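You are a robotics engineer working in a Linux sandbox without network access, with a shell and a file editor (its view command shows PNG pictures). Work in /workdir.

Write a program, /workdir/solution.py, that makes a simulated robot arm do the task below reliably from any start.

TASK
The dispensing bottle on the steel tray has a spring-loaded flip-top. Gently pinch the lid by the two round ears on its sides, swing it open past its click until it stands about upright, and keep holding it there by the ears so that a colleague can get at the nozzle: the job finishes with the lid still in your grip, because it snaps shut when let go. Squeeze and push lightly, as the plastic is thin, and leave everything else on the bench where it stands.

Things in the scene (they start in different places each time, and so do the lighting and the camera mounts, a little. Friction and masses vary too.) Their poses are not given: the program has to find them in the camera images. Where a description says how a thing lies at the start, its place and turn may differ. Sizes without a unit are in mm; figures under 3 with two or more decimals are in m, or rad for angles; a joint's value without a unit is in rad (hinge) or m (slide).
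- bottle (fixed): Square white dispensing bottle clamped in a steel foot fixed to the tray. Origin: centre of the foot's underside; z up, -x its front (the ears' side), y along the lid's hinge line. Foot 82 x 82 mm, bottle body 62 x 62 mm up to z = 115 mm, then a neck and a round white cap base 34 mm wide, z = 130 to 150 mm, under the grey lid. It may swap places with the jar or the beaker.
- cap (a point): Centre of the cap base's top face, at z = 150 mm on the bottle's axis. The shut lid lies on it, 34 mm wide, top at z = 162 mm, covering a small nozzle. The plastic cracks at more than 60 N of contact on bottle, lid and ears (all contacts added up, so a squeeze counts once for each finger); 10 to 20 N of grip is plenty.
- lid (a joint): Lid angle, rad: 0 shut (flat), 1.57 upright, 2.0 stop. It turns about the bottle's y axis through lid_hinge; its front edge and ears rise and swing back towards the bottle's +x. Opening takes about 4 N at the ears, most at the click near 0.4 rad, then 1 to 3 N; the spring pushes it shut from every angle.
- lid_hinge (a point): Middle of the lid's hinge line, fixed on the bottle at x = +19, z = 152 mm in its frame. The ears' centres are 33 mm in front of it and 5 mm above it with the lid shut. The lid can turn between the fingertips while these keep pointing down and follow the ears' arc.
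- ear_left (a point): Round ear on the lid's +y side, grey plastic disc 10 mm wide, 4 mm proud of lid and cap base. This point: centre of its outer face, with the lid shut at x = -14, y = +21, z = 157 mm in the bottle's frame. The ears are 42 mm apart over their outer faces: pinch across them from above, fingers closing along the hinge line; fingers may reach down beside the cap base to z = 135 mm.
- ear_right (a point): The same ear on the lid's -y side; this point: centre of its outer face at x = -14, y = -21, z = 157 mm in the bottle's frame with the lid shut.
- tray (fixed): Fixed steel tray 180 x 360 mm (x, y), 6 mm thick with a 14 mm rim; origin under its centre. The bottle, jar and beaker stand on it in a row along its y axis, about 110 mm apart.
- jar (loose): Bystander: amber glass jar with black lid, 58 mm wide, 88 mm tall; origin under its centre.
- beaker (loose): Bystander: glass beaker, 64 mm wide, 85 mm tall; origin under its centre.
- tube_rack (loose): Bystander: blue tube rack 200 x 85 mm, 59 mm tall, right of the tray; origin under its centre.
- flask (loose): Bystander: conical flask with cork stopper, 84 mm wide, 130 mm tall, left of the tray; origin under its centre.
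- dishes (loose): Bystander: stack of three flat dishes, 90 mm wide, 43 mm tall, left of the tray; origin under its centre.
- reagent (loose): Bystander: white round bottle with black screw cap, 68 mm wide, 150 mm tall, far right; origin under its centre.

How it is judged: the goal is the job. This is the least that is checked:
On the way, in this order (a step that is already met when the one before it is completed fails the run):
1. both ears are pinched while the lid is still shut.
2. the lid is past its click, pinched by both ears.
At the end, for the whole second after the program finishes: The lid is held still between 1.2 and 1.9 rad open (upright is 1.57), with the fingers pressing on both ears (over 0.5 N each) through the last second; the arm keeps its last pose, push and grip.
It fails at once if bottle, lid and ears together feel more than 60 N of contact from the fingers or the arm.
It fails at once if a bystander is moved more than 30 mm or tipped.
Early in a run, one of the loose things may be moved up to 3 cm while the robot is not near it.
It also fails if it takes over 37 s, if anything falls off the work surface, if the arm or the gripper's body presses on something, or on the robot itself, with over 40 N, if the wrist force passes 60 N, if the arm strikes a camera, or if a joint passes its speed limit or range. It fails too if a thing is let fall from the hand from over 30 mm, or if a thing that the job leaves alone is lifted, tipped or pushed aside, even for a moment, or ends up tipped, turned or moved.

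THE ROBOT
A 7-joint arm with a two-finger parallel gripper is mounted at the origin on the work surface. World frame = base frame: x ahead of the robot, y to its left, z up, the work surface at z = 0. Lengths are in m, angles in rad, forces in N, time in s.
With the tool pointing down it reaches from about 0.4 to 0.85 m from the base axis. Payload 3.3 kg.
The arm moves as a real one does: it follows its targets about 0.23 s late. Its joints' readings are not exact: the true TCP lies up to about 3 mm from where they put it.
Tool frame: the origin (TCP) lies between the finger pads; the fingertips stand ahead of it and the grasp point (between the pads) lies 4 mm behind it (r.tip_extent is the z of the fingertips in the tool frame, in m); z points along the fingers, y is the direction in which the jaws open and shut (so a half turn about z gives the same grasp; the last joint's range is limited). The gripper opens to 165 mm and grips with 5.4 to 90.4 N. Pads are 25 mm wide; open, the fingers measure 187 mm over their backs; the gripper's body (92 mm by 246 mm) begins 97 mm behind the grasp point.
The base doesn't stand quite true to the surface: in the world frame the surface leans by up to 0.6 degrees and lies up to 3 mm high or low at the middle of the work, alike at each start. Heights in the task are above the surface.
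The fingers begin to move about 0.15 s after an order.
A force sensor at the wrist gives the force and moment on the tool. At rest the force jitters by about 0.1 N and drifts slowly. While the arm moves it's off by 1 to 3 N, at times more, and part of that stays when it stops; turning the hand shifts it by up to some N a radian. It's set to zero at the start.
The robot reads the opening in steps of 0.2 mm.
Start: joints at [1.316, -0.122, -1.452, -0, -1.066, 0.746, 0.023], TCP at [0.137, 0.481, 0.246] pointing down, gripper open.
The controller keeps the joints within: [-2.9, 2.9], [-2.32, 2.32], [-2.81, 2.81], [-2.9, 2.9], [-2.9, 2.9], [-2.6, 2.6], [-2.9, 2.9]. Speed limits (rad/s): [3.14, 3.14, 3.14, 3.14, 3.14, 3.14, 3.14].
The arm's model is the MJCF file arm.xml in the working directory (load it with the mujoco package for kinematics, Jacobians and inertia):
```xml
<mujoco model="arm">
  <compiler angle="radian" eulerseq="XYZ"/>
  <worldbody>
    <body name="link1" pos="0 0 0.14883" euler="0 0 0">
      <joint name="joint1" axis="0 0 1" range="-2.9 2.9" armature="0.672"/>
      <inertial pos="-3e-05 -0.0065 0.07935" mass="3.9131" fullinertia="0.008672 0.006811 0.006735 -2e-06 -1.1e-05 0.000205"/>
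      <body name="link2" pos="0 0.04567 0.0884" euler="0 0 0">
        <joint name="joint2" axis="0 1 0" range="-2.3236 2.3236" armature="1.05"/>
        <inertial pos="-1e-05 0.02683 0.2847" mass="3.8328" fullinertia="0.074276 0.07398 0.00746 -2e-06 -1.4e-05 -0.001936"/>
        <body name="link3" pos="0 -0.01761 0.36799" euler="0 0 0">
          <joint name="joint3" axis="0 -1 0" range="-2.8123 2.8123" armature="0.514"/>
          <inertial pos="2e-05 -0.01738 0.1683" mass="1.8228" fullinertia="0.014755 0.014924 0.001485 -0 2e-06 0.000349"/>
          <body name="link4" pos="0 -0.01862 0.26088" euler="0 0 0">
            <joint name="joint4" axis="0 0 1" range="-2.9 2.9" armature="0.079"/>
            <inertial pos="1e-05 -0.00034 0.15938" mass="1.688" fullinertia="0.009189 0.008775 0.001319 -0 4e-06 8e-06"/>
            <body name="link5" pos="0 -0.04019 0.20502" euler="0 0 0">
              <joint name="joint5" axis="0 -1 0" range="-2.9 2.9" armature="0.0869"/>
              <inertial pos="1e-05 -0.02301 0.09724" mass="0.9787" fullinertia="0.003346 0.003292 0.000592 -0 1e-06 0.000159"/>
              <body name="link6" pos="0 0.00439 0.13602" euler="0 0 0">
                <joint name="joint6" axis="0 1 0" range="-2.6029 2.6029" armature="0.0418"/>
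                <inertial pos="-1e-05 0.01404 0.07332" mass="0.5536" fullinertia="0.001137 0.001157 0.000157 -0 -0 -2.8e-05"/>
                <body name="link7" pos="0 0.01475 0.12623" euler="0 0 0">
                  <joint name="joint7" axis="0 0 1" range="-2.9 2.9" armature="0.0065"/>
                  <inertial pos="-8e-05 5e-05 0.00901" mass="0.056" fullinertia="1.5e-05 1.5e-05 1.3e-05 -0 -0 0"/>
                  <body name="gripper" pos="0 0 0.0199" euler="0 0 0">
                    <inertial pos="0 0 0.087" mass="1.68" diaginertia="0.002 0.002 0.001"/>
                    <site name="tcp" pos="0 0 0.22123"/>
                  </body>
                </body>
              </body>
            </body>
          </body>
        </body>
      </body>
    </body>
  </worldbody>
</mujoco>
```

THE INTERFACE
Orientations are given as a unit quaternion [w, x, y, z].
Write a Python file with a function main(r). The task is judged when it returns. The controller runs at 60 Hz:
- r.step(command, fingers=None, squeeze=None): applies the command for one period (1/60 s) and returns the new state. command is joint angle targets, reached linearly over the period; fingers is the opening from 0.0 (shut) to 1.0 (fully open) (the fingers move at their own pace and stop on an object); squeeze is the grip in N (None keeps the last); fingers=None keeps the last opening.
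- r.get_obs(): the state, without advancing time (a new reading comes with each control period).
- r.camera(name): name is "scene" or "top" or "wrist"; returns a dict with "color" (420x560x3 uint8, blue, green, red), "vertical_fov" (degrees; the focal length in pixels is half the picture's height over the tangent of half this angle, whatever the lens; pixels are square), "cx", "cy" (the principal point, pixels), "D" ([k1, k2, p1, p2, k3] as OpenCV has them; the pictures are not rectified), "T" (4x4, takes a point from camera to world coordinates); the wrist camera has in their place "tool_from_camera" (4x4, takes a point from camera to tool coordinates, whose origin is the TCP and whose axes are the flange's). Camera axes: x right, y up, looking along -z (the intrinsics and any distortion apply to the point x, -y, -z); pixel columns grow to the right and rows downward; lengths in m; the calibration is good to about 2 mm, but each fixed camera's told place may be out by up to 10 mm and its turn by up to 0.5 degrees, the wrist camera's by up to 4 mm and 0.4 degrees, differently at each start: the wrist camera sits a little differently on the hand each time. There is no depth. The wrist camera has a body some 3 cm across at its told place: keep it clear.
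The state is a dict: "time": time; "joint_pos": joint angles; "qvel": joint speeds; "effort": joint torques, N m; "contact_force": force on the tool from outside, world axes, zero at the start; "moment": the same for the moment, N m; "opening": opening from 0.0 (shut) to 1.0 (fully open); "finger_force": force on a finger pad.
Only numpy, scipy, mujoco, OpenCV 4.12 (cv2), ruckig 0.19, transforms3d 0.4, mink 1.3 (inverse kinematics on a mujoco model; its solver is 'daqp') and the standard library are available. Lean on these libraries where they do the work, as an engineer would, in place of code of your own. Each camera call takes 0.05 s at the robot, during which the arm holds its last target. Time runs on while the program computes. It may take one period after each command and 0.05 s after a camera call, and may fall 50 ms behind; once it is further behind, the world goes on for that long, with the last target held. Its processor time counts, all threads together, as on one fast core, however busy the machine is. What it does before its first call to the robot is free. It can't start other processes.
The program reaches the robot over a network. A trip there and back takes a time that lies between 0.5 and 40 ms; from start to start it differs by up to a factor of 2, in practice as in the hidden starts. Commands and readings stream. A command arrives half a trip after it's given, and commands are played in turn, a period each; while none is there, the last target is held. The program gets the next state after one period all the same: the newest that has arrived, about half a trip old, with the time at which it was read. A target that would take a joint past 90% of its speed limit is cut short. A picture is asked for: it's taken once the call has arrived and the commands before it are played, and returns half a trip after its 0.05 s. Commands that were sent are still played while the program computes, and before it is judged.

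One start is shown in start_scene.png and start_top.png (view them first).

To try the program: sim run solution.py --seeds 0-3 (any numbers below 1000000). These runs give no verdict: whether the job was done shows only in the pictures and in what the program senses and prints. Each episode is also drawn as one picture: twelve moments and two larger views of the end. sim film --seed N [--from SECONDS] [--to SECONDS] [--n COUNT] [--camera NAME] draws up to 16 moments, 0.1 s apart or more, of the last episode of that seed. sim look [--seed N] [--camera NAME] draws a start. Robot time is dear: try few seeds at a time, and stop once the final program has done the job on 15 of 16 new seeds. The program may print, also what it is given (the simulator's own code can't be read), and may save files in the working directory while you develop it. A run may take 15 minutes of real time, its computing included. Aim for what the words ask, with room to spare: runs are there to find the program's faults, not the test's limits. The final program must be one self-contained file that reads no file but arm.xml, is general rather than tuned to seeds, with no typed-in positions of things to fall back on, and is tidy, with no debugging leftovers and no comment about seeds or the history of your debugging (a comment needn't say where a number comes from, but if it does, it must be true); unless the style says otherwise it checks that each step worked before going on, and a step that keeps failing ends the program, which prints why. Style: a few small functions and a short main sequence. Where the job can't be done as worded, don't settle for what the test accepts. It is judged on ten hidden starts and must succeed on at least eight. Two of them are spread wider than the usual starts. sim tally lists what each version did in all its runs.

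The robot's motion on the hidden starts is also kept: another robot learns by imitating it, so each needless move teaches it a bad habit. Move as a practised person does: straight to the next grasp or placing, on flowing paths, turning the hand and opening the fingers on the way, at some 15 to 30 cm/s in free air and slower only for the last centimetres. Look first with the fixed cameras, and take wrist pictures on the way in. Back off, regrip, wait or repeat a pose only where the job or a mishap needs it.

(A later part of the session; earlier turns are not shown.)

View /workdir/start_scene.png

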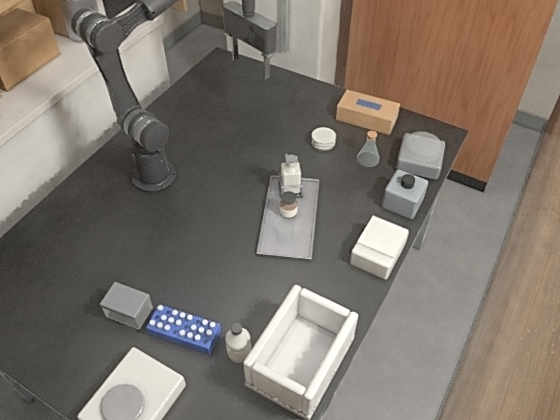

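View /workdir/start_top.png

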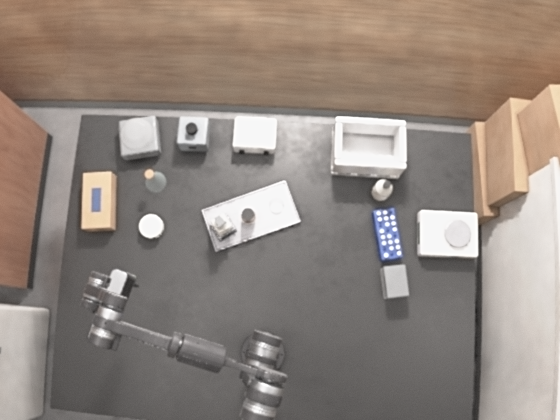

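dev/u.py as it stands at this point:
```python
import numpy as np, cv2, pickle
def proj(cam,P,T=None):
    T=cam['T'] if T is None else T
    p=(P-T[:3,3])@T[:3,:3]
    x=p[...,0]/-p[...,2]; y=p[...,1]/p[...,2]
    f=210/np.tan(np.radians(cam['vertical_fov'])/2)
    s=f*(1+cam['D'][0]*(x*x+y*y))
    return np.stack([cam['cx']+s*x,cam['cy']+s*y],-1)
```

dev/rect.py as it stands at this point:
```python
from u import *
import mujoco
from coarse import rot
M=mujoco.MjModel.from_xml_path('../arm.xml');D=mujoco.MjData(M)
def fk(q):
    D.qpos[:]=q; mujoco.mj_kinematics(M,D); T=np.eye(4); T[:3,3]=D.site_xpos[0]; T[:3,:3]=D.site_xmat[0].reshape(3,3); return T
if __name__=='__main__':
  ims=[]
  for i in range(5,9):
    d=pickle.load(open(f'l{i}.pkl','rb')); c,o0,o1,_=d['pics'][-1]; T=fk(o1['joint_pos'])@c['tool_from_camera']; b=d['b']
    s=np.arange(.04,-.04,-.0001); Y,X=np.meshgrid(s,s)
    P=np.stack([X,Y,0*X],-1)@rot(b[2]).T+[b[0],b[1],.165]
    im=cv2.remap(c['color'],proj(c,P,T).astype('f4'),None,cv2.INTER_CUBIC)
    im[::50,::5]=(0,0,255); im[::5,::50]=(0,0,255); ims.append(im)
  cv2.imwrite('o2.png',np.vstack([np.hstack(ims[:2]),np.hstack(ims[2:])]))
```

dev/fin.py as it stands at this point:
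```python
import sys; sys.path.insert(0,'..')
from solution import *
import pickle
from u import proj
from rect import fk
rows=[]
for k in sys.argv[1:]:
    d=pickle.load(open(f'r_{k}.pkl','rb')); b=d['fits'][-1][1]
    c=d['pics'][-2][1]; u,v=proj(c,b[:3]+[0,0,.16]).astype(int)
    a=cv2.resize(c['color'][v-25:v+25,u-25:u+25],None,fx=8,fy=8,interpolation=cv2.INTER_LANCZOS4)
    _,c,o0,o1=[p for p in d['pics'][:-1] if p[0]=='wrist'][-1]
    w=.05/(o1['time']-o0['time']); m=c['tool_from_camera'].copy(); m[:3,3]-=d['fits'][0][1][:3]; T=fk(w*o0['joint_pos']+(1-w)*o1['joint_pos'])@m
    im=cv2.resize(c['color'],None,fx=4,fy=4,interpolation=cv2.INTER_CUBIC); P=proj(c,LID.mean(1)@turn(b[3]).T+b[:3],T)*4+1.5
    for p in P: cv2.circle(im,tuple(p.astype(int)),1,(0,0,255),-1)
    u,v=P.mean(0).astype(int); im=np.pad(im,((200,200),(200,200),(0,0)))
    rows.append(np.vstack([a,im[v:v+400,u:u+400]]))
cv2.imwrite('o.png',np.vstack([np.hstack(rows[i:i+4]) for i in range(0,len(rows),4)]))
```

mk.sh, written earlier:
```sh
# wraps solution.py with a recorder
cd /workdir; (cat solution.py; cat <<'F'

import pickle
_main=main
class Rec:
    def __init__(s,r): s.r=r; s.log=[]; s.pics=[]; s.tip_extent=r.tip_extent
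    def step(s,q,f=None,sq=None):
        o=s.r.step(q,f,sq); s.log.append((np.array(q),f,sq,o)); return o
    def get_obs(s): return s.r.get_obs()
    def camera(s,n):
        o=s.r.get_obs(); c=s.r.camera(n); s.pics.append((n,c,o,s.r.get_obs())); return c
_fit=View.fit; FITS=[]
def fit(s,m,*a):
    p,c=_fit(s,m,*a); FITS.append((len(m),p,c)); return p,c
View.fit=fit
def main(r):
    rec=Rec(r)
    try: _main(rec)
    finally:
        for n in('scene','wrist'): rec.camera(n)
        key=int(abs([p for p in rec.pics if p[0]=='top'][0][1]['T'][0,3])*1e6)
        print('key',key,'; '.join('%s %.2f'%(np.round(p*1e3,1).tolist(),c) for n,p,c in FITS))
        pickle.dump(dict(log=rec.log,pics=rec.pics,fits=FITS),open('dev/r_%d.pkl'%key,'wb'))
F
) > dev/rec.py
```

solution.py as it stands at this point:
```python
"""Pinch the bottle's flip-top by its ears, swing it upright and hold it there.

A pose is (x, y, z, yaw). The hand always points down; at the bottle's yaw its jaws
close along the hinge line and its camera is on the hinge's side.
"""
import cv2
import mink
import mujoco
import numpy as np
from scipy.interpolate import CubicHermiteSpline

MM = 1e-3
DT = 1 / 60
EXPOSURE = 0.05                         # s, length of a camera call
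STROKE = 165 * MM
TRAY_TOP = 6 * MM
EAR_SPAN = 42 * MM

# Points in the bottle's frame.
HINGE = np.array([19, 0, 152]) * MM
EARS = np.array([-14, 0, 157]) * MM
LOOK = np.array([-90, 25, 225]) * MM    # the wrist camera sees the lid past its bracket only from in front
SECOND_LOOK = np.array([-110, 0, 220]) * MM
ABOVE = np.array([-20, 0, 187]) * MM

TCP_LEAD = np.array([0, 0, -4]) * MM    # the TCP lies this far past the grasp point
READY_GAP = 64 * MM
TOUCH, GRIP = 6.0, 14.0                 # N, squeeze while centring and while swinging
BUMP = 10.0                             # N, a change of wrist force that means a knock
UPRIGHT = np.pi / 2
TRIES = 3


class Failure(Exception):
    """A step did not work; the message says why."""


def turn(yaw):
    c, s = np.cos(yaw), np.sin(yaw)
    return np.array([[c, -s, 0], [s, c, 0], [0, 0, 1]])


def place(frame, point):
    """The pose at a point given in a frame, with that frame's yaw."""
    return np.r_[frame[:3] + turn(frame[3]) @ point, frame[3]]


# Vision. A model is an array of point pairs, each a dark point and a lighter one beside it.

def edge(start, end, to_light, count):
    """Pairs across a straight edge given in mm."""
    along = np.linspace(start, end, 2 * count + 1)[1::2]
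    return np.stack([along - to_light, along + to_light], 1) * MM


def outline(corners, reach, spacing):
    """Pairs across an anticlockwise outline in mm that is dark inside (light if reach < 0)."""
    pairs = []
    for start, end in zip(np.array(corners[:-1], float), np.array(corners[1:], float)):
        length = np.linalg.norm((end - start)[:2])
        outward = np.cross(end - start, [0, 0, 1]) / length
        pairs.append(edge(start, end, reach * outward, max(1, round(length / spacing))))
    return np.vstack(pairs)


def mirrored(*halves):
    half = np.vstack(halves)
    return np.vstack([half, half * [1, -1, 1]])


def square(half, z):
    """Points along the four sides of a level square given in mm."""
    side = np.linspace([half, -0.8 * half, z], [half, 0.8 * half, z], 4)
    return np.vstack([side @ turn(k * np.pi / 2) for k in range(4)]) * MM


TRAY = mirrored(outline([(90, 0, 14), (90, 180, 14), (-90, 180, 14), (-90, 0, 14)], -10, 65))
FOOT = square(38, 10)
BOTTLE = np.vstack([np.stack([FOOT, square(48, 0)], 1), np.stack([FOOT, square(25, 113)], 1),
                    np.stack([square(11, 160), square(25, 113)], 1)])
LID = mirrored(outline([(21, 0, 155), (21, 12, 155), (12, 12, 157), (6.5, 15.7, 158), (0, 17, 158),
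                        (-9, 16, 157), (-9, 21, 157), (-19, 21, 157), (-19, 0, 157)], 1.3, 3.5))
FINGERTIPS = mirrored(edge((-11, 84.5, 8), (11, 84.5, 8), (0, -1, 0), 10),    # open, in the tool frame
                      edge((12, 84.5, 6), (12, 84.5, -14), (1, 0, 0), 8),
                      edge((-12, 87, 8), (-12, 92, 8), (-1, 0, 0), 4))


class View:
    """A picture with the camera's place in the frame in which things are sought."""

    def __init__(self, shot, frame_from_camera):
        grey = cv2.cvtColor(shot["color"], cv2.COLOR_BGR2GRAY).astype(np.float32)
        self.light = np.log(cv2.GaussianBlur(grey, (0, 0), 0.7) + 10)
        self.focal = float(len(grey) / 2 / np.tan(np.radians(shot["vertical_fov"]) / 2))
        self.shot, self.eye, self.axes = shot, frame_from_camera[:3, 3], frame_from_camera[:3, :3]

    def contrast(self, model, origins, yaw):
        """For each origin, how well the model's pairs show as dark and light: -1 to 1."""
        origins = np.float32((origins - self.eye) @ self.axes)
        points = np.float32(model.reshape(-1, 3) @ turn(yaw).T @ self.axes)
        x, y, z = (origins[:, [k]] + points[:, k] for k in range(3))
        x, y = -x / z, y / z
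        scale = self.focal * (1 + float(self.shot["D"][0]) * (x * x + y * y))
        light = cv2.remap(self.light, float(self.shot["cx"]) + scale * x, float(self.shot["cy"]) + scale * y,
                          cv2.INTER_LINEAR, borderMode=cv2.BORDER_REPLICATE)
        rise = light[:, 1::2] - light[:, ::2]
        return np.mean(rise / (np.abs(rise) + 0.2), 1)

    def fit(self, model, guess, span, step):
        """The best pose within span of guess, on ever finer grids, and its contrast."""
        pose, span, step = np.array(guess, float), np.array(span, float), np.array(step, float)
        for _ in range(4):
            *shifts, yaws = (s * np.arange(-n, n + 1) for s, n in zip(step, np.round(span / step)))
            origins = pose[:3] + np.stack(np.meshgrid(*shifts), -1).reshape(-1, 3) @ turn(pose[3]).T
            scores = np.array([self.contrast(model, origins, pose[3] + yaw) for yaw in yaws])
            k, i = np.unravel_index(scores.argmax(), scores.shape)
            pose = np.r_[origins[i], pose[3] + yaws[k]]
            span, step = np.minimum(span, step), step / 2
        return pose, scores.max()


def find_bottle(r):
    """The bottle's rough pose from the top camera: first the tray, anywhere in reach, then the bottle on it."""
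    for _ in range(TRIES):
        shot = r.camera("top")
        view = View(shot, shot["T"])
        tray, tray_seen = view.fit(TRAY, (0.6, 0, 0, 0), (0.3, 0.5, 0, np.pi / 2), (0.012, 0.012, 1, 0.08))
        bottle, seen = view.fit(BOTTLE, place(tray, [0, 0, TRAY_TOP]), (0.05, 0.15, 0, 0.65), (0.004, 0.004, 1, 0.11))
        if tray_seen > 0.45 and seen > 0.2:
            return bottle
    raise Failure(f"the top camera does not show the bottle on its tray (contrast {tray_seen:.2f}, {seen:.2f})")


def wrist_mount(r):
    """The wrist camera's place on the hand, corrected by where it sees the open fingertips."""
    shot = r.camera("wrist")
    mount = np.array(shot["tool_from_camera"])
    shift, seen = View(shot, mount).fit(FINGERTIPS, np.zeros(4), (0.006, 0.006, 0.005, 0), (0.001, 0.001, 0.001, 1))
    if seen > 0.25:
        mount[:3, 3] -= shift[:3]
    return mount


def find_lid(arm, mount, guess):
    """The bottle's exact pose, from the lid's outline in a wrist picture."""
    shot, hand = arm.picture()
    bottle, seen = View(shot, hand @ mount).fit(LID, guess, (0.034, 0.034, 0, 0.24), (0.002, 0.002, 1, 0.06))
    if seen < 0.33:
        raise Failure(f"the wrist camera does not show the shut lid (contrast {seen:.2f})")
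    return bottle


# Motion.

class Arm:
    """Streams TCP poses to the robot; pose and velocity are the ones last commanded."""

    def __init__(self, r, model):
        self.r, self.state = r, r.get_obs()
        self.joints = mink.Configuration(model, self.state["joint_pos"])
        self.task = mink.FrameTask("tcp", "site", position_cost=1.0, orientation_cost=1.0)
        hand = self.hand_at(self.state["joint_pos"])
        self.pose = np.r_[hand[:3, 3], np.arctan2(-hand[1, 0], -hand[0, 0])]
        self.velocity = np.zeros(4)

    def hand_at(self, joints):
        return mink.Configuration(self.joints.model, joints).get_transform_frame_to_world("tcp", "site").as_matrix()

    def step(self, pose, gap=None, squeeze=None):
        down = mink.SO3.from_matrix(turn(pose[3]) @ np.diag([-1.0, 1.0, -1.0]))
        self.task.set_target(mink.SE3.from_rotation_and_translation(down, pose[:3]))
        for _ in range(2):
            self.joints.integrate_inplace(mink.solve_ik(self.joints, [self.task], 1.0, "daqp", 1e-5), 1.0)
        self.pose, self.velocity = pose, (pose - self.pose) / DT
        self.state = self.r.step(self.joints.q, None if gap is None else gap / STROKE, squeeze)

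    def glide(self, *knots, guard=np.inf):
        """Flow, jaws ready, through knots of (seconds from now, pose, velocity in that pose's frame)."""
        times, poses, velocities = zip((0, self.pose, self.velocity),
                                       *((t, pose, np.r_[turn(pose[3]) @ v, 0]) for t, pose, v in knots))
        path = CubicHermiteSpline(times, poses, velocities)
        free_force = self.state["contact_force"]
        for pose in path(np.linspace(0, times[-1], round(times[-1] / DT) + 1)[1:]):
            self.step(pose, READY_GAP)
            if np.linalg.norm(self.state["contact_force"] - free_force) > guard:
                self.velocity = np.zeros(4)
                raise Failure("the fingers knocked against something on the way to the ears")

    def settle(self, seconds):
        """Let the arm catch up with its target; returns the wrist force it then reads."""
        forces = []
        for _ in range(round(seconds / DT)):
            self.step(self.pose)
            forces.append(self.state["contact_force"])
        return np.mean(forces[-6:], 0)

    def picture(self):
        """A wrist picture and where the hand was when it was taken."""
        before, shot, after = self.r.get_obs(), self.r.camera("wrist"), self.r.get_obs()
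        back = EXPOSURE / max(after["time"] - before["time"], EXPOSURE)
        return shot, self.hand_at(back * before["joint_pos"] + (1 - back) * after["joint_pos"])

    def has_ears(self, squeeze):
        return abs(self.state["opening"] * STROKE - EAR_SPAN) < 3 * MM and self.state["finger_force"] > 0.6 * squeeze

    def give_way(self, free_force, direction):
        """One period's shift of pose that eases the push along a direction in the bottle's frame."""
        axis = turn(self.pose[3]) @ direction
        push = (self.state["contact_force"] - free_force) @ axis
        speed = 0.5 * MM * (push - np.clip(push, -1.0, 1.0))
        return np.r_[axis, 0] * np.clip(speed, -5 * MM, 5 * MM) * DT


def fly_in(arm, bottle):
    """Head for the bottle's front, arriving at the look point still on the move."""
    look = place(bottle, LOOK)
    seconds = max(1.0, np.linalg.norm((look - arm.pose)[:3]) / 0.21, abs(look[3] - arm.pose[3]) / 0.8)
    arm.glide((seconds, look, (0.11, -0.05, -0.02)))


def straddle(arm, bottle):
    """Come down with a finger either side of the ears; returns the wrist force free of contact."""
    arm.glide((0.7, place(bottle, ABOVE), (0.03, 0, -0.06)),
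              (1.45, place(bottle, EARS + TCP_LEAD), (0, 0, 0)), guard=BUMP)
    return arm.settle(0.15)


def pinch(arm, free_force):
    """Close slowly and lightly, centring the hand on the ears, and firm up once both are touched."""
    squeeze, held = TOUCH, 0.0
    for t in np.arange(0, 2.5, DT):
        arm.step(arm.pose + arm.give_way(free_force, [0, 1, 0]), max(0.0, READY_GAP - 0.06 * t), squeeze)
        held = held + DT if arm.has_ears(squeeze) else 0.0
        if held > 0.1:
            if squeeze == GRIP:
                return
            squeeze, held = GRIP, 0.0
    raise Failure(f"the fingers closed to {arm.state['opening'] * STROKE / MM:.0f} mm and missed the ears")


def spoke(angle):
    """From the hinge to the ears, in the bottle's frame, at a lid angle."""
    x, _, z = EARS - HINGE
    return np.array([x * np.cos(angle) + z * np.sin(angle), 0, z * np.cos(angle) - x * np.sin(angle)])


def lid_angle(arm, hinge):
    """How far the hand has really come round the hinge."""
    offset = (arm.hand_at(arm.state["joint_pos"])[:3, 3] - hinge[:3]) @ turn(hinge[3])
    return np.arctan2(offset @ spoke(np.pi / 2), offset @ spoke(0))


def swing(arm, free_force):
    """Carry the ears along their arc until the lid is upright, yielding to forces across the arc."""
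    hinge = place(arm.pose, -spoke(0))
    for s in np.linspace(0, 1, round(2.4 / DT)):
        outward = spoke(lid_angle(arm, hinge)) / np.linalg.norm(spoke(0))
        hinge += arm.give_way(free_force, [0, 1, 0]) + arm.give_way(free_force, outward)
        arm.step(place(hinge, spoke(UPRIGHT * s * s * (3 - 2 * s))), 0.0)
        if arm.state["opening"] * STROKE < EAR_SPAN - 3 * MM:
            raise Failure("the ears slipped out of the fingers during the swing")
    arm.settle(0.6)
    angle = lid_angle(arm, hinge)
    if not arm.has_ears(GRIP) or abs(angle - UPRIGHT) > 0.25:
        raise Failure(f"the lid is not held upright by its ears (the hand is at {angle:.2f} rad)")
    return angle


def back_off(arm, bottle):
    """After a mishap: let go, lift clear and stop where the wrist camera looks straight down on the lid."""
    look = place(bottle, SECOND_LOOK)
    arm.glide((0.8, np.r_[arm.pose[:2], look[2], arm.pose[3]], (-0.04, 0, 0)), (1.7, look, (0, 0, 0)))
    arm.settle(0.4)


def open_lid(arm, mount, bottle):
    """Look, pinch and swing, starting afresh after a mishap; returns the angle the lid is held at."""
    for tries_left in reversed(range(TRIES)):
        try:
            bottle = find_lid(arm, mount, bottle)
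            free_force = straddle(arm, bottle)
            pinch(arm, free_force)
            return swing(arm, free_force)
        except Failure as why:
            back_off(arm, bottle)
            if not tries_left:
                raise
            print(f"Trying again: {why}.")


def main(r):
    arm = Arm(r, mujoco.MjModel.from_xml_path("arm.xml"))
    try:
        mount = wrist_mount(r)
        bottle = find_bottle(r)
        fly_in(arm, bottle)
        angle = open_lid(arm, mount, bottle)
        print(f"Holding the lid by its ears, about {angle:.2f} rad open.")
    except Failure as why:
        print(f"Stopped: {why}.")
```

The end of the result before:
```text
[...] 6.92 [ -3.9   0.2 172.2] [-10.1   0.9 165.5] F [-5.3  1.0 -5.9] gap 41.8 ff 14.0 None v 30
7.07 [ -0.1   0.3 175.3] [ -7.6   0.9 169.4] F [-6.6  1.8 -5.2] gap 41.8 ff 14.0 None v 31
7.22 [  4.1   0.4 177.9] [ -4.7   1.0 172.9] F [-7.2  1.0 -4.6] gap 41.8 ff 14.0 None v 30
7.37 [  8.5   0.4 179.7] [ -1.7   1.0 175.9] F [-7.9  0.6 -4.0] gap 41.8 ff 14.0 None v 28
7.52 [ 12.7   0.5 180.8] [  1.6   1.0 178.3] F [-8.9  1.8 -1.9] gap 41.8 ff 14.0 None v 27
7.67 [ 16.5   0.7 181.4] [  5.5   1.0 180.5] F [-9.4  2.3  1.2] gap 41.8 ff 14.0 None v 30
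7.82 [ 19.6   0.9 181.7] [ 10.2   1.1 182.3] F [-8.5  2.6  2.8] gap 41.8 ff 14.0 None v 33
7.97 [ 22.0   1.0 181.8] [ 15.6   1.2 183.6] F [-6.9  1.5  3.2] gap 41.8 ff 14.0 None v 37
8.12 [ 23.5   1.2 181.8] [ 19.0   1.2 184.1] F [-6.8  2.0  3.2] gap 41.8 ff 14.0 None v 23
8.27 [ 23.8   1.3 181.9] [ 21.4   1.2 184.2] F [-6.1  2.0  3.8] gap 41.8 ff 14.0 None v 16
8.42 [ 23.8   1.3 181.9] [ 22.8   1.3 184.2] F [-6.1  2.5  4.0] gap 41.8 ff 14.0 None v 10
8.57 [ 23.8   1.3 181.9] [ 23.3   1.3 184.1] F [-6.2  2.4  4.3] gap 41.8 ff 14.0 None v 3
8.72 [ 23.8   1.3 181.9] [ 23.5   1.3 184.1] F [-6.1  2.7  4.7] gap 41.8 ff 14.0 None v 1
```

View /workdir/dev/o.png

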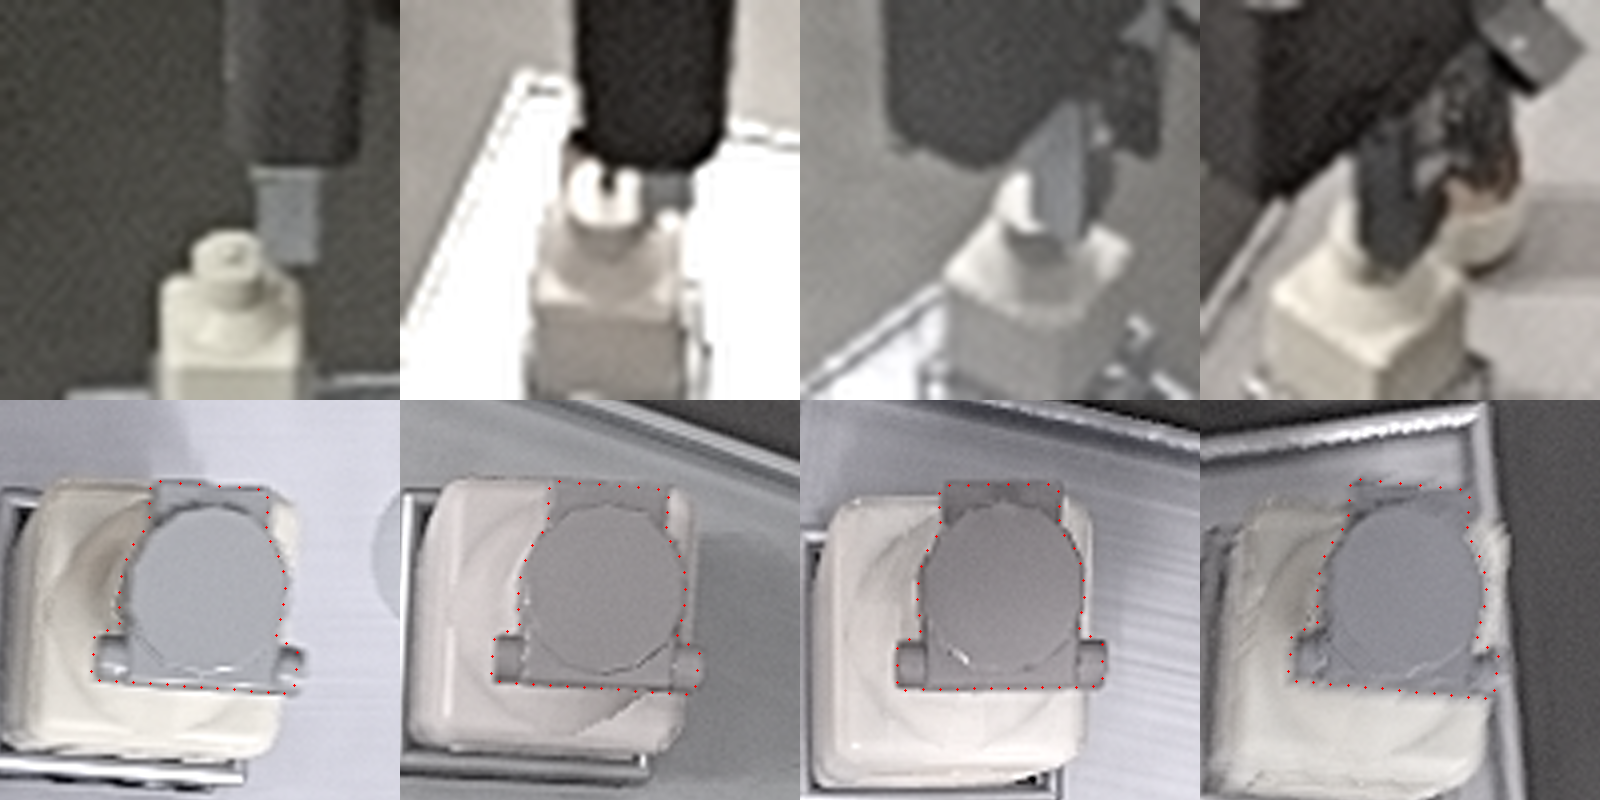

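```bash
cd /workdir; for s in $(seq 200 279); do p=$(sim look --seed $s --camera top | sed 's/picture: //'); mv $p dev/t$s.png; done; cd dev; cat > t2.py <<'E'
import sys,glob,pickle,re
from u import proj
from rect import fk
src=open('../solution.py').read()
for soft in ('0.2','0.1'):
    exec(re.sub(r'np.abs\(rise\) \+ [\d.]+','np.abs(rise) + '+soft,src))
    np.set_printoptions(precision=2,suppress=True,linewidth=170)
    c=dict(pickle.load(open('s5.pkl','rb'))['top']); R=[]; ims=[]
    for f in sorted(glob.glob('t2*.png')):
        c['color']=cv2.imread(f); view=View(c,c['T'])
        tray, ts = view.fit(TRAY, (0.6, 0, 0, 0), (0.3, 0.5, 0, np.pi / 2), (0.012, 0.012, 1, 0.08))
        b, s = view.fit(BOTTLE, place(tray, [0, 0, TRAY_TOP]), (0.05, 0.15, 0, 0.65), (0.004, 0.004, 1, 0.11))
        sl=sorted(view.fit(BOTTLE, place(tray, [0, y, TRAY_TOP]), (0.05, 0.04, 0, 0.65), (0.004, 0.004, 1, 0.11))[1] for y in(-.11,0,.11))
        R.append([ts,s,sl[1],s-sl[1],*tray[[0,1,3]],*b[[0,1,3]],b[3]-tray[3]])
        im=cv2.resize(c['color'],None,fx=4,fy=4,interpolation=cv2.INTER_CUBIC); P=proj(c,square(41,5)@turn(b[3]).T+b[:3])*4+1.5
        for p in P: cv2.circle(im,tuple(p.astype(int)),1,(0,0,255),-1)
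        u,v=P.mean(0).astype(int); ims.append(im[v-90:v+70,u-80:u+80])
    R=np.array(R); print(soft,'ts s second margin tray bottle rel');print(R.min(0));print(R.max(0)); print(np.sort(R[:,3])[:8],R[:,3].argsort()[:8])
    if soft=='0.2': cv2.imwrite('o.png',np.vstack([np.hstack(ims[i:i+10]) for i in range(0,80,10)]))
    for f in glob.glob('r_*.pkl'):
        d=pickle.load(open(f,'rb')); b=d['fits'][-1][1]
        _,c,o0,o1=[p for p in d['pics'][:-1] if p[0]=='wrist'][-1]
        w=.05/(o1['time']-o0['time']); m=c['tool_from_camera'].copy(); m[:3,3]-=d['fits'][0][1][:3]; v=View(c,fk(w*o0['joint_pos']+(1-w)*o1['joint_pos'])@m)
        F=lambda g:v.fit(LID, g, (0.034, 0.034, 0, 0.24), (0.002, 0.002, 1, 0.06))
        p,s=F(d['fits'][2][1]); print(f,(p-b)*1e3,round(s,2),np.array([F(place(b,o))[1] for o in([0,.05,0],[0,-.05,0],[.05,0,0],[0,.11,0],[0,-.11,0])]),np.array([F(b+[0,0,0,k*np.pi/2])[1] for k in(1,2,3)]))
E
python t2.py
```

View /workdir/dev/o.png

```text
0.2 ts s second margin tray bottle rel
[ 0.69  0.31  0.16  0.05  0.43 -0.19 -0.69  0.44 -0.23 -0.71 -0.36]
[0.8  0.47 0.36 0.29 0.7  0.17 0.56 0.71 0.29 0.67 0.39]
[0.05 0.08 0.09 0.1  0.1  0.11 0.11 0.12] [58 69 12 71 26  9 61 37]
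r_148507.pkl [0. 0. 0. 0.] 0.45 [0.35 0.22 0.26 0.25 0.27] [0.32 0.34 0.31]
r_153692.pkl [0. 0. 0. 0.] 0.57 [0.33 0.2  0.28 0.13 0.24] [0.34 0.31 0.36]
r_121357.pkl [0. 0. 0. 0.] 0.51 [0.32 0.18 0.23 0.29 0.04] [0.31 0.3  0.3 ]
r_129503.pkl [0. 0. 0. 0.] 0.39 [0.37 0.19 0.24 0.37 0.26] [0.23 0.25 0.28]
r_137107.pkl [0. 0. 0. 0.] 0.65 [0.29 0.36 0.28 0.14 0.36] [0.39 0.34 0.39]
0.1 ts s second margin tray bottle rel
[ 0.81  0.4   0.22  0.05  0.43 -0.19 -0.69  0.44 -0.23 -0.7  -0.36]
[0.89 0.59 0.46 0.36 0.7  0.17 0.56 0.71 0.29 0.68 0.41]
[0.05 0.09 0.11 0.12 0.13 0.14 0.15 0.15] [58 69 12 71 61 46 26 79]
r_148507.pkl [0.22 0.13 0.   7.5 ] 0.61 [0.47 0.26 0.3  0.29 0.36] [0.43 0.44 0.42]
r_153692.pkl [0. 0. 0. 0.] 0.72 [0.43 0.27 0.35 0.16 0.27] [0.46 0.4  0.47]
r_121357.pkl [0.  0.  0.  7.5] 0.66 [0.42 0.22 0.29 0.35 0.08] [0.42 0.38 0.41]
r_129503.pkl [ 0. -0.  0.  0.] 0.52 [0.47 0.25 0.29 0.47 0.31] [0.3  0.34 0.36]
r_137107.pkl [-0.06 -0.24  0.    0.  ] 0.78 [0.36 0.44 0.35 0.18 0.44] [0.49 0.45 0.49]
```

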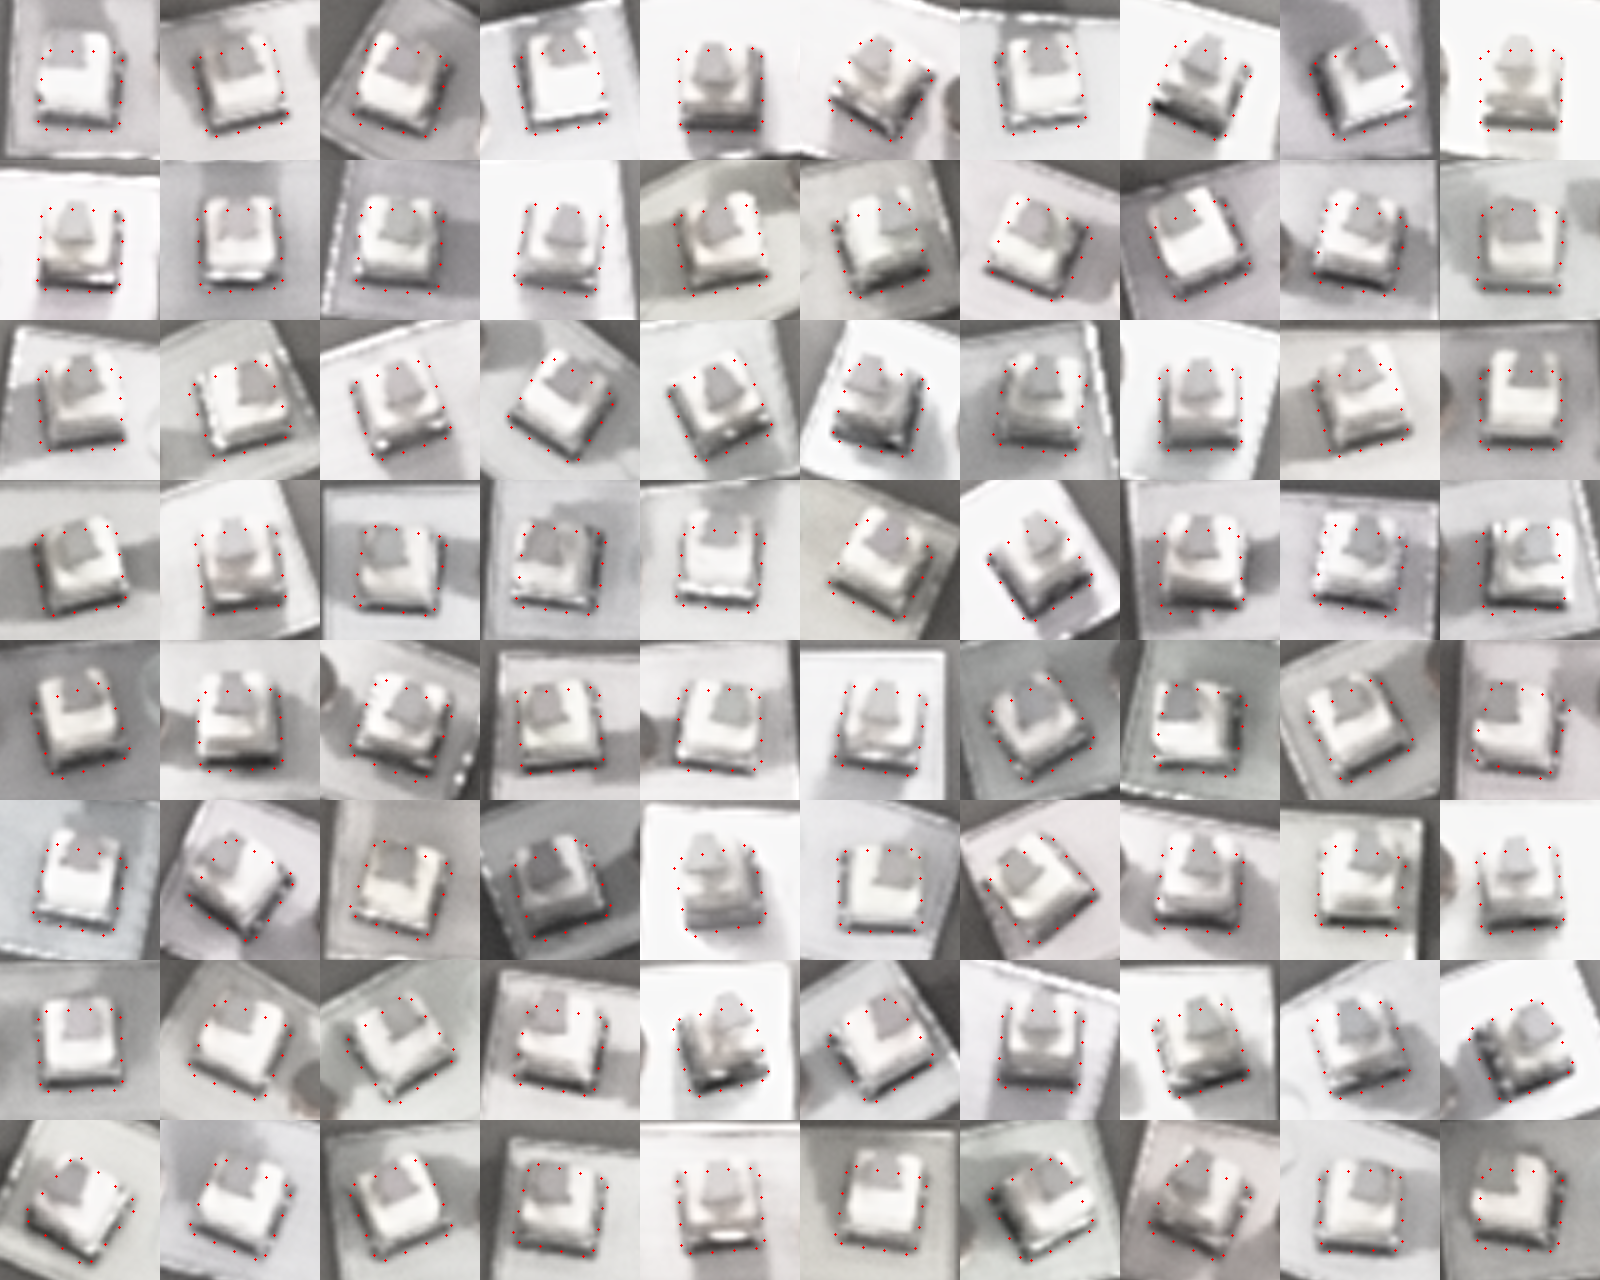

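```bash
cd /workdir/dev; cat > t3.py <<'E'
import sys,glob,pickle,re
from u import proj
from rect import fk
src=open('../solution.py').read()
np_=None
V={'base':'np.mean(rise / (np.abs(rise) + 0.2), 1)',
's05':'np.mean(rise / (np.abs(rise) + 0.05), 1)',
's1-dstd':'np.mean(rise / (np.abs(rise) + 0.1), 1)-(.5*light[:,::2].std(1) if model is LID else 0)',
's1-dstd1':'np.mean(rise / (np.abs(rise) + 0.1), 1)-(light[:,::2].std(1) if model is LID else 0)',
'neg':'np.mean(np.where(rise<0,2,1)*rise / (np.abs(rise) + 0.1), 1)',
}
for name,e in V.items():
    exec(src.replace(V['base'],e))
    np.set_printoptions(precision=2,suppress=True,linewidth=170); print(name)
    L=[]
    for f in sorted(glob.glob('r_*.pkl')):
        d=pickle.load(open(f,'rb')); b=d['fits'][-1][1]
        _,c,o0,o1=[p for p in d['pics'][:-1] if p[0]=='wrist'][-1]
        w=.05/(o1['time']-o0['time']); m=c['tool_from_camera'].copy(); m[:3,3]-=d['fits'][0][1][:3]; L.append((View(c,fk(w*o0['joint_pos']+(1-w)*o1['joint_pos'])@m),b))
    for i in range(5,9):
        d=pickle.load(open(f'l{i}.pkl','rb'))
        for c,o0,o1,_ in d['pics'][3:5]:
            w=.05/(o1['time']-o0['time']); L.append((View(c,fk(w*o0['joint_pos']+(1-w)*o1['joint_pos'])@c['tool_from_camera']),np.r_[d['b'][:2],.006,d['b'][2]]))
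    R=[]
    for v,b in L:
        F=lambda g:v.fit(LID, g, (0.034, 0.034, 0, 0.24), (0.002, 0.002, 1, 0.06))
        p,s=F(b); R.append([s,max(F(place(p,o))[1] for o in([0,.045,0],[0,-.045,0],[.045,0,0],[-.045,0,0],[0,.11,0],[0,-.11,0])),p[3]-b[3]])
    print(np.array(R).T)
exec(src.replace('+ 0.2)','+ 0.1)'))
c=dict(pickle.load(open('s5.pkl','rb'))['top']); L=[]
for f in sorted(glob.glob('t2*.png')):
    c=dict(c); c['color']=cv2.imread(f); view=View(c,c['T']); tray=view.fit(TRAY, (0.6, 0, 0, 0), (0.3, 0.5, 0, np.pi / 2), (0.012, 0.012, 1, 0.08))[0]
    L.append((view,tray,view.fit(BOTTLE, place(tray, [0, 0, TRAY_TOP]), (0.05, 0.15, 0, 0.65), (0.004, 0.004, 1, 0.11))[0]))
S=lambda a,b:np.stack([a,b],1); body=square(25,113); lid=square(11,160); front=np.tile(FOOT[8:12],(4,1))
for name,M in dict(base=BOTTLE,a=np.vstack([BOTTLE,S(front,lid)]),b=np.vstack([BOTTLE,S(FOOT,lid)]),c=np.vstack([BOTTLE,S(square(48,0),body)]),d=np.vstack([BOTTLE,S(front,lid),S(square(48,0),body)])).items():
    R=[]
    for view,tray,b in L:
        sl=sorted((view.fit(M, place(tray, [0, y, TRAY_TOP]), (0.05, 0.04, 0, 0.65), (0.004, 0.004, 1, 0.11))[::-1] for y in(-.11,0,.11)),key=lambda x:x[0])
        R.append([sl[2][0],sl[1][0],sl[2][0]-sl[1][0],1e3*np.linalg.norm((sl[2][1]-b)[:2]),abs(sl[2][1]-b)[3]])
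    R=np.array(R); print(name,R.min(0),R.max(0),np.sort(R[:,2])[:6])
E
python t3.py
```

```text
base
[[ 0.51  0.39  0.65  0.45  0.57  0.57  0.65  0.47  0.47  0.42  0.62  0.47  0.4 ]
 [ 0.32  0.37  0.36  0.33  0.29  0.36  0.37  0.31  0.3   0.41  0.37  0.33  0.35]
 [ 0.    0.    0.    0.    0.   -0.03 -0.02 -0.01 -0.02  0.    0.02 -0.01 -0.02]]
s05
[[ 0.78  0.62  0.88  0.75  0.83  0.8   0.88  0.72  0.71  0.6   0.86  0.76  0.66]
 [ 0.5   0.53  0.52  0.52  0.47  0.54  0.49  0.49  0.5   0.58  0.54  0.51  0.52]
 [ 0.01  0.    0.    0.01 -0.01 -0.06 -0.02 -0.01 -0.02  0.05  0.02 -0.01 -0.02]]
s1-dstd
[[ 0.61  0.48  0.74  0.54  0.66  0.63  0.75  0.55  0.54  0.41  0.65  0.55  0.47]
 [ 0.29  0.37  0.31  0.26  0.3   0.34  0.26  0.33  0.3   0.31  0.28  0.26  0.27]
 [ 0.01 -0.01 -0.02  0.01  0.   -0.06 -0.02 -0.01 -0.04  0.    0.01  0.   -0.02]]
s1-dstd1
[[ 0.56  0.45  0.71  0.47  0.59  0.57  0.72  0.5   0.48  0.31  0.55  0.47  0.39]
 [ 0.26  0.27  0.21  0.18  0.26  0.25  0.22  0.28  0.23  0.2   0.22  0.16  0.15]
 [ 0.01 -0.01 -0.02  0.01  0.    0.   -0.02  0.   -0.04  0.01  0.01  0.01 -0.03]]
neg
[[ 0.66  0.49  0.78  0.61  0.72  0.69  0.78  0.58  0.59  0.5   0.76  0.63  0.52]
 [ 0.39  0.46  0.43  0.4   0.35  0.43  0.4   0.39  0.37  0.46  0.45  0.39  0.38]
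 [ 0.01 -0.01  0.    0.01  0.   -0.06 -0.02 -0.01 -0.02  0.05  0.02 -0.01 -0.02]]
base [0.4  0.22 0.05 0.   0.  ] [0.6  0.46 0.36 5.98 0.77] [0.05 0.09 0.11 0.12 0.13 0.14]
a [0.46 0.18 0.19 0.   0.  ] [0.66 0.41 0.44 4.99 0.16] [0.19 0.2  0.21 0.22 0.22 0.22]
b [0.37 0.11 0.1  0.   0.  ] [0.57 0.4  0.39 4.13 0.27] [0.1  0.16 0.18 0.18 0.18 0.19]
c [0.29 0.13 0.05 0.   0.  ] [0.56 0.37 0.4  7.62 0.22] [0.05 0.07 0.09 0.13 0.15 0.2 ]
d [0.4  0.21 0.12 0.08 0.  ] [0.61 0.41 0.37 7.62 0.19] [0.12 0.15 0.16 0.16 0.16 0.17]
```

```bash
cd /workdir; python - <<'E'
s=open('solution.py').read()
def rep(a,b):
    global s
    assert s.count(a)==1,a
    s=s.replace(a,b)
a=s.index('FOOT = '); b=s.index('LID = ')
s=s[:a]+'''FOOT, AROUND_FOOT, SHOULDER, LID_TOP = square(38, 10), square(48, 0), square(25, 113), square(11, 160)
FOOT_FRONT = np.tile(FOOT[8:12], (4, 1))    # darker than the grey lid, but not than the jar's black one
BOTTLE = np.stack([np.vstack([FOOT, FOOT, LID_TOP, FOOT_FRONT]),
                   np.vstack([AROUND_FOOT, SHOULDER, SHOULDER, LID_TOP])], 1)
'''+s[b:]
rep('''def contrast(self, model, origins, yaw):
        """For each origin, how well the model's pairs show as dark and light: -1 to 1."""''','''def contrast(self, model, origins, yaw, plain):
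        """For each origin, how well the pairs show as dark and light (1 at best); a plain thing is evenly dark."""''')
rep("return np.mean(rise / (np.abs(rise) + 0.2), 1)","return np.mean(rise / (np.abs(rise) + 0.1), 1) - (light[:, ::2].std(1) if plain else 0)")
rep("def fit(self, model, guess, span, step):","def fit(self, model, guess, span, step, plain=False):")
rep("pose[3] + yaw) for","pose[3] + yaw, plain) for")
rep("tray_seen > 0.45 and seen > 0.2","tray_seen > 0.55 and seen > 0.3")
rep("if seen > 0.25:","if seen > 0.35:                     # otherwise the told place has to do")
rep('''    bottle, seen = View(shot, hand @ mount).fit(LID, guess, (0.034, 0.034, 0, 0.24), (0.002, 0.002, 1, 0.06))
    if seen < 0.33:''','''    view = View(shot, hand @ mount)
    bottle, seen = view.fit(LID, guess, (0.034, 0.034, 0, 0.3), (0.002, 0.002, 1, 0.06), plain=True)
    if seen < 0.3:''')
rep("[-90, 25, 225]","[-90, 15, 225]"); rep("(0.11, -0.05, -0.02)","(0.115, -0.035, -0.02)")
open('solution.py','w').write(s)
open('dev/fault.py','w').write(s+'''
_fl=find_lid; N=[0]
def find_lid(arm,mount,guess):
    N[0]+=1; b=_fl(arm,mount,guess); print(round(arm.state['time'],1),b)
    case=0 if b[1]>0.1 else 1
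    if N[0]==1: return place(b,[0,.026,0]) if case==0 else place(b,[-.028,0,0])
    if N[0]==2 and case==0: raise Failure('injected')
    return b
''')
E
sed -i 's/def fit(s,m,\*a):/def fit(s,m,*a,**k):/; s/_fit(s,m,\*a)/_fit(s,m,*a,**k)/' dev/mk.sh; sim run dev/fault.py --seeds 2-3
```

```text
seed 2: ran (14.82 s)
  peaks (forces smoothed over 0.04 s; joint_speed as a share of its limit): {'wrist_N': 38.76, 'joint_speed': 0.19}
  printed:
    2.4 [ 0.58046175  0.14621542  0.006      -0.40875   ]
    Trying again: the fingers knocked against something on the way to the ears.
    5.8 [ 0.57939034  0.14749695  0.006      -0.38625   ]
    Trying again: injected.
    8.0 [ 0.57925186  0.14782517  0.006      -0.41625   ]
    Holding the lid by its ears, about 1.54 rad open.
seed 3: ran (16.34 s)
  peaks (forces smoothed over 0.04 s; joint_speed as a share of its limit): {'wrist_N': 7.67, 'joint_speed': 0.31}
  printed:
    3.1 [ 0.49832008 -0.079136    0.006       0.16375   ]
    Trying again: the fingers closed to 0 mm and missed the ears.
    9.4 [ 0.49757412 -0.07921367  0.006       0.11125   ]
    Holding the lid by its ears, about 1.59 rad open.
seed 2 drawn, picture: /workdir/pics/film_29_2.png
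seed 3 drawn, picture: /workdir/pics/film_29_3.png
2 run
```

```bash
cd /workdir; python - <<'E'
s=open('solution.py').read()
def rep(a,b):
    global s
    assert s.count(a)==1,a
    s=s.replace(a,b)
rep('''                self.velocity = np.zeros(4)
                raise''','''                self.step(np.r_[self.position(), pose[3]])
                self.velocity = np.zeros(4)
                raise''')
rep('''    def step(self''','''    def position(self):
        return self.hand_at(self.state["joint_pos"])[:3, 3]

    def gap(self):
        return self.state["opening"] * STROKE

    def step(self''')
rep('''(arm.hand_at(arm.state["joint_pos"])[:3, 3] - hinge[:3])''','(arm.position() - hinge[:3])')
rep('abs(self.state["opening"] * STROKE - EAR_SPAN) < 3 * MM','abs(self.gap() - EAR_SPAN) < SPAN_SLACK')
rep('arm.state["opening"] * STROKE < EAR_SPAN - 3 * MM','arm.gap() < EAR_SPAN - SPAN_SLACK')
rep("EAR_SPAN = 42 * MM","EAR_SPAN, SPAN_SLACK = 42 * MM, 3 * MM")
rep('''        held = held + DT if''','''        if arm.gap() < EAR_SPAN - SPAN_SLACK:
            break
        held = held + DT if''')
rep("{arm.state['opening'] * STROKE / MM:.0f}","{arm.gap() / MM:.0f}")
open('solution.py','w').write(s)
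f=open('dev/fault.py').read(); open('dev/fault.py','w').write(s+f[f.index('_fl=find_lid'):])
E
sim run dev/fault.py --seeds 2 | grep -v drawn; rm dev/r_*; sh dev/mk.sh; sim run dev/rec.py --seeds 258-261 | grep -v drawn; cd dev; cat > st.py <<'E'
import glob,pickle,numpy as np
from rect import fk,rot
for f in sorted(glob.glob('r_*.pkl')):
    d=pickle.load(open(f,'rb')); b=d['fits'][-1][1]; R=rot(b[3])
    P=np.array([R.T@(fk(o['joint_pos'])[:3,3]-b[:3])*1e3 for *_,o in d['log']]); ff=np.array([o['finger_force'] for *_,o in d['log']]); k=np.argmax(ff>13)
    print(f,P[k].round(1),P[-1].round(1),'min/max ff',ff[k:].min().round(1),ff.max().round(1),'last 0.2s',np.linalg.norm(P[-1]-P[-12]).round(2))
E
python st.py; python fin.py $(ls r_*.pkl | tr -dc '0-9\n')
```

View /workdir/dev/o.png

```text
seed 2: ran (14.83 s)
  peaks (forces smoothed over 0.04 s; joint_speed as a share of its limit): {'wrist_N': 26.3, 'joint_speed': 0.19}
  printed:
    2.4 [ 0.58046175  0.14621542  0.006      -0.40875   ]
    Trying again: the fingers knocked against something on the way to the ears.
    5.8 [ 0.57902397  0.14792797  0.006      -0.41625   ]
    Trying again: injected.
    8.0 [ 0.57935466  0.14805306  0.006      -0.40875   ]
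    Holding the lid by its ears, about 1.54 rad open.
1 run
seed 258: ran (10.82 s, 0.09 s of it while the program computed)
  peaks (forces smoothed over 0.04 s; joint_speed as a share of its limit): {'wrist_N': 8.04, 'joint_speed': 0.25}
  printed:
    Holding the lid by its ears, about 1.58 rad open.
    key 157058 [0.5, -0.5, 0.9, 0.0] 0.75; [645.1, -10.4, 0.0, -50.0] 0.88; [652.4, -133.7, 6.0, -63.8] 0.54; [654.6, -135.1, 6.0, -48.8] 0.47
seed 259: ran (9.92 s, 0.07 s of it while the program computed)
  peaks (forces smoothed over 0.04 s; joint_speed as a share of its limit): {'wrist_N': 7.48, 'joint_speed': 0.25}
  printed:
    Holding the lid by its ears, about 1.58 rad open.
    key 133582 [-1.9, -0.5, -1.0, 0.0] 0.81; [557.0, 5.6, 0.0, -80.0] 0.87; [549.7, 13.2, 6.0, 57.5] 0.61; [562.9, 10.9, 6.0, 20.0] 0.48
seed 260: ran (9.93 s, 0.08 s of it while the program computed)
  peaks (forces smoothed over 0.04 s; joint_speed as a share of its limit): {'wrist_N': 7.78, 'joint_speed': 0.28}
  printed:
    Holding the lid by its ears, about 1.58 rad open.
    key 139171 [2.0, 0.2, 0.1, 0.0] 0.77; [496.5, -16.5, 0.0, 10.0] 0.87; [496.6, -28.0, 6.0, -3.8] 0.55; [498.6, -36.3, 6.0, 26.2] 0.65
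seed 261: ran (9.98 s, 0.08 s of it while the program computed)
  peaks (forces smoothed over 0.04 s; joint_speed as a share of its limit): {'wrist_N': 7.48, 'joint_speed': 0.23}
  printed:
    Holding the lid by its ears, about 1.58 rad open.
    key 137065 [-0.5, -1.4, 1.2, 0.0] 0.85; [513.0, -80.2, 0.0, -530.0] 0.85; [576.2, -3.7, 6.0, -351.3] 0.46; [575.7, -11.5, 6.0, -381.3] 0.45
4 run
r_133582.pkl [-14.    0.4 153. ] [ 24.8  -0.  183.8] min/max ff 14.0 14.0 last 0.2s 0.01
r_137065.pkl [-14.    0.4 153.1] [ 24.7  -0.5 183.5] min/max ff 13.9 14.0 last 0.2s 0.01
r_139171.pkl [-14.1   0.7 153. ] [ 24.8   1.3 183.7] min/max ff 13.9 14.0 last 0.2s 0.02
r_157058.pkl [-14.3   1.7 153. ] [ 24.4   2.  184.3] min/max ff 13.3 14.0 last 0.2s 0.01
```

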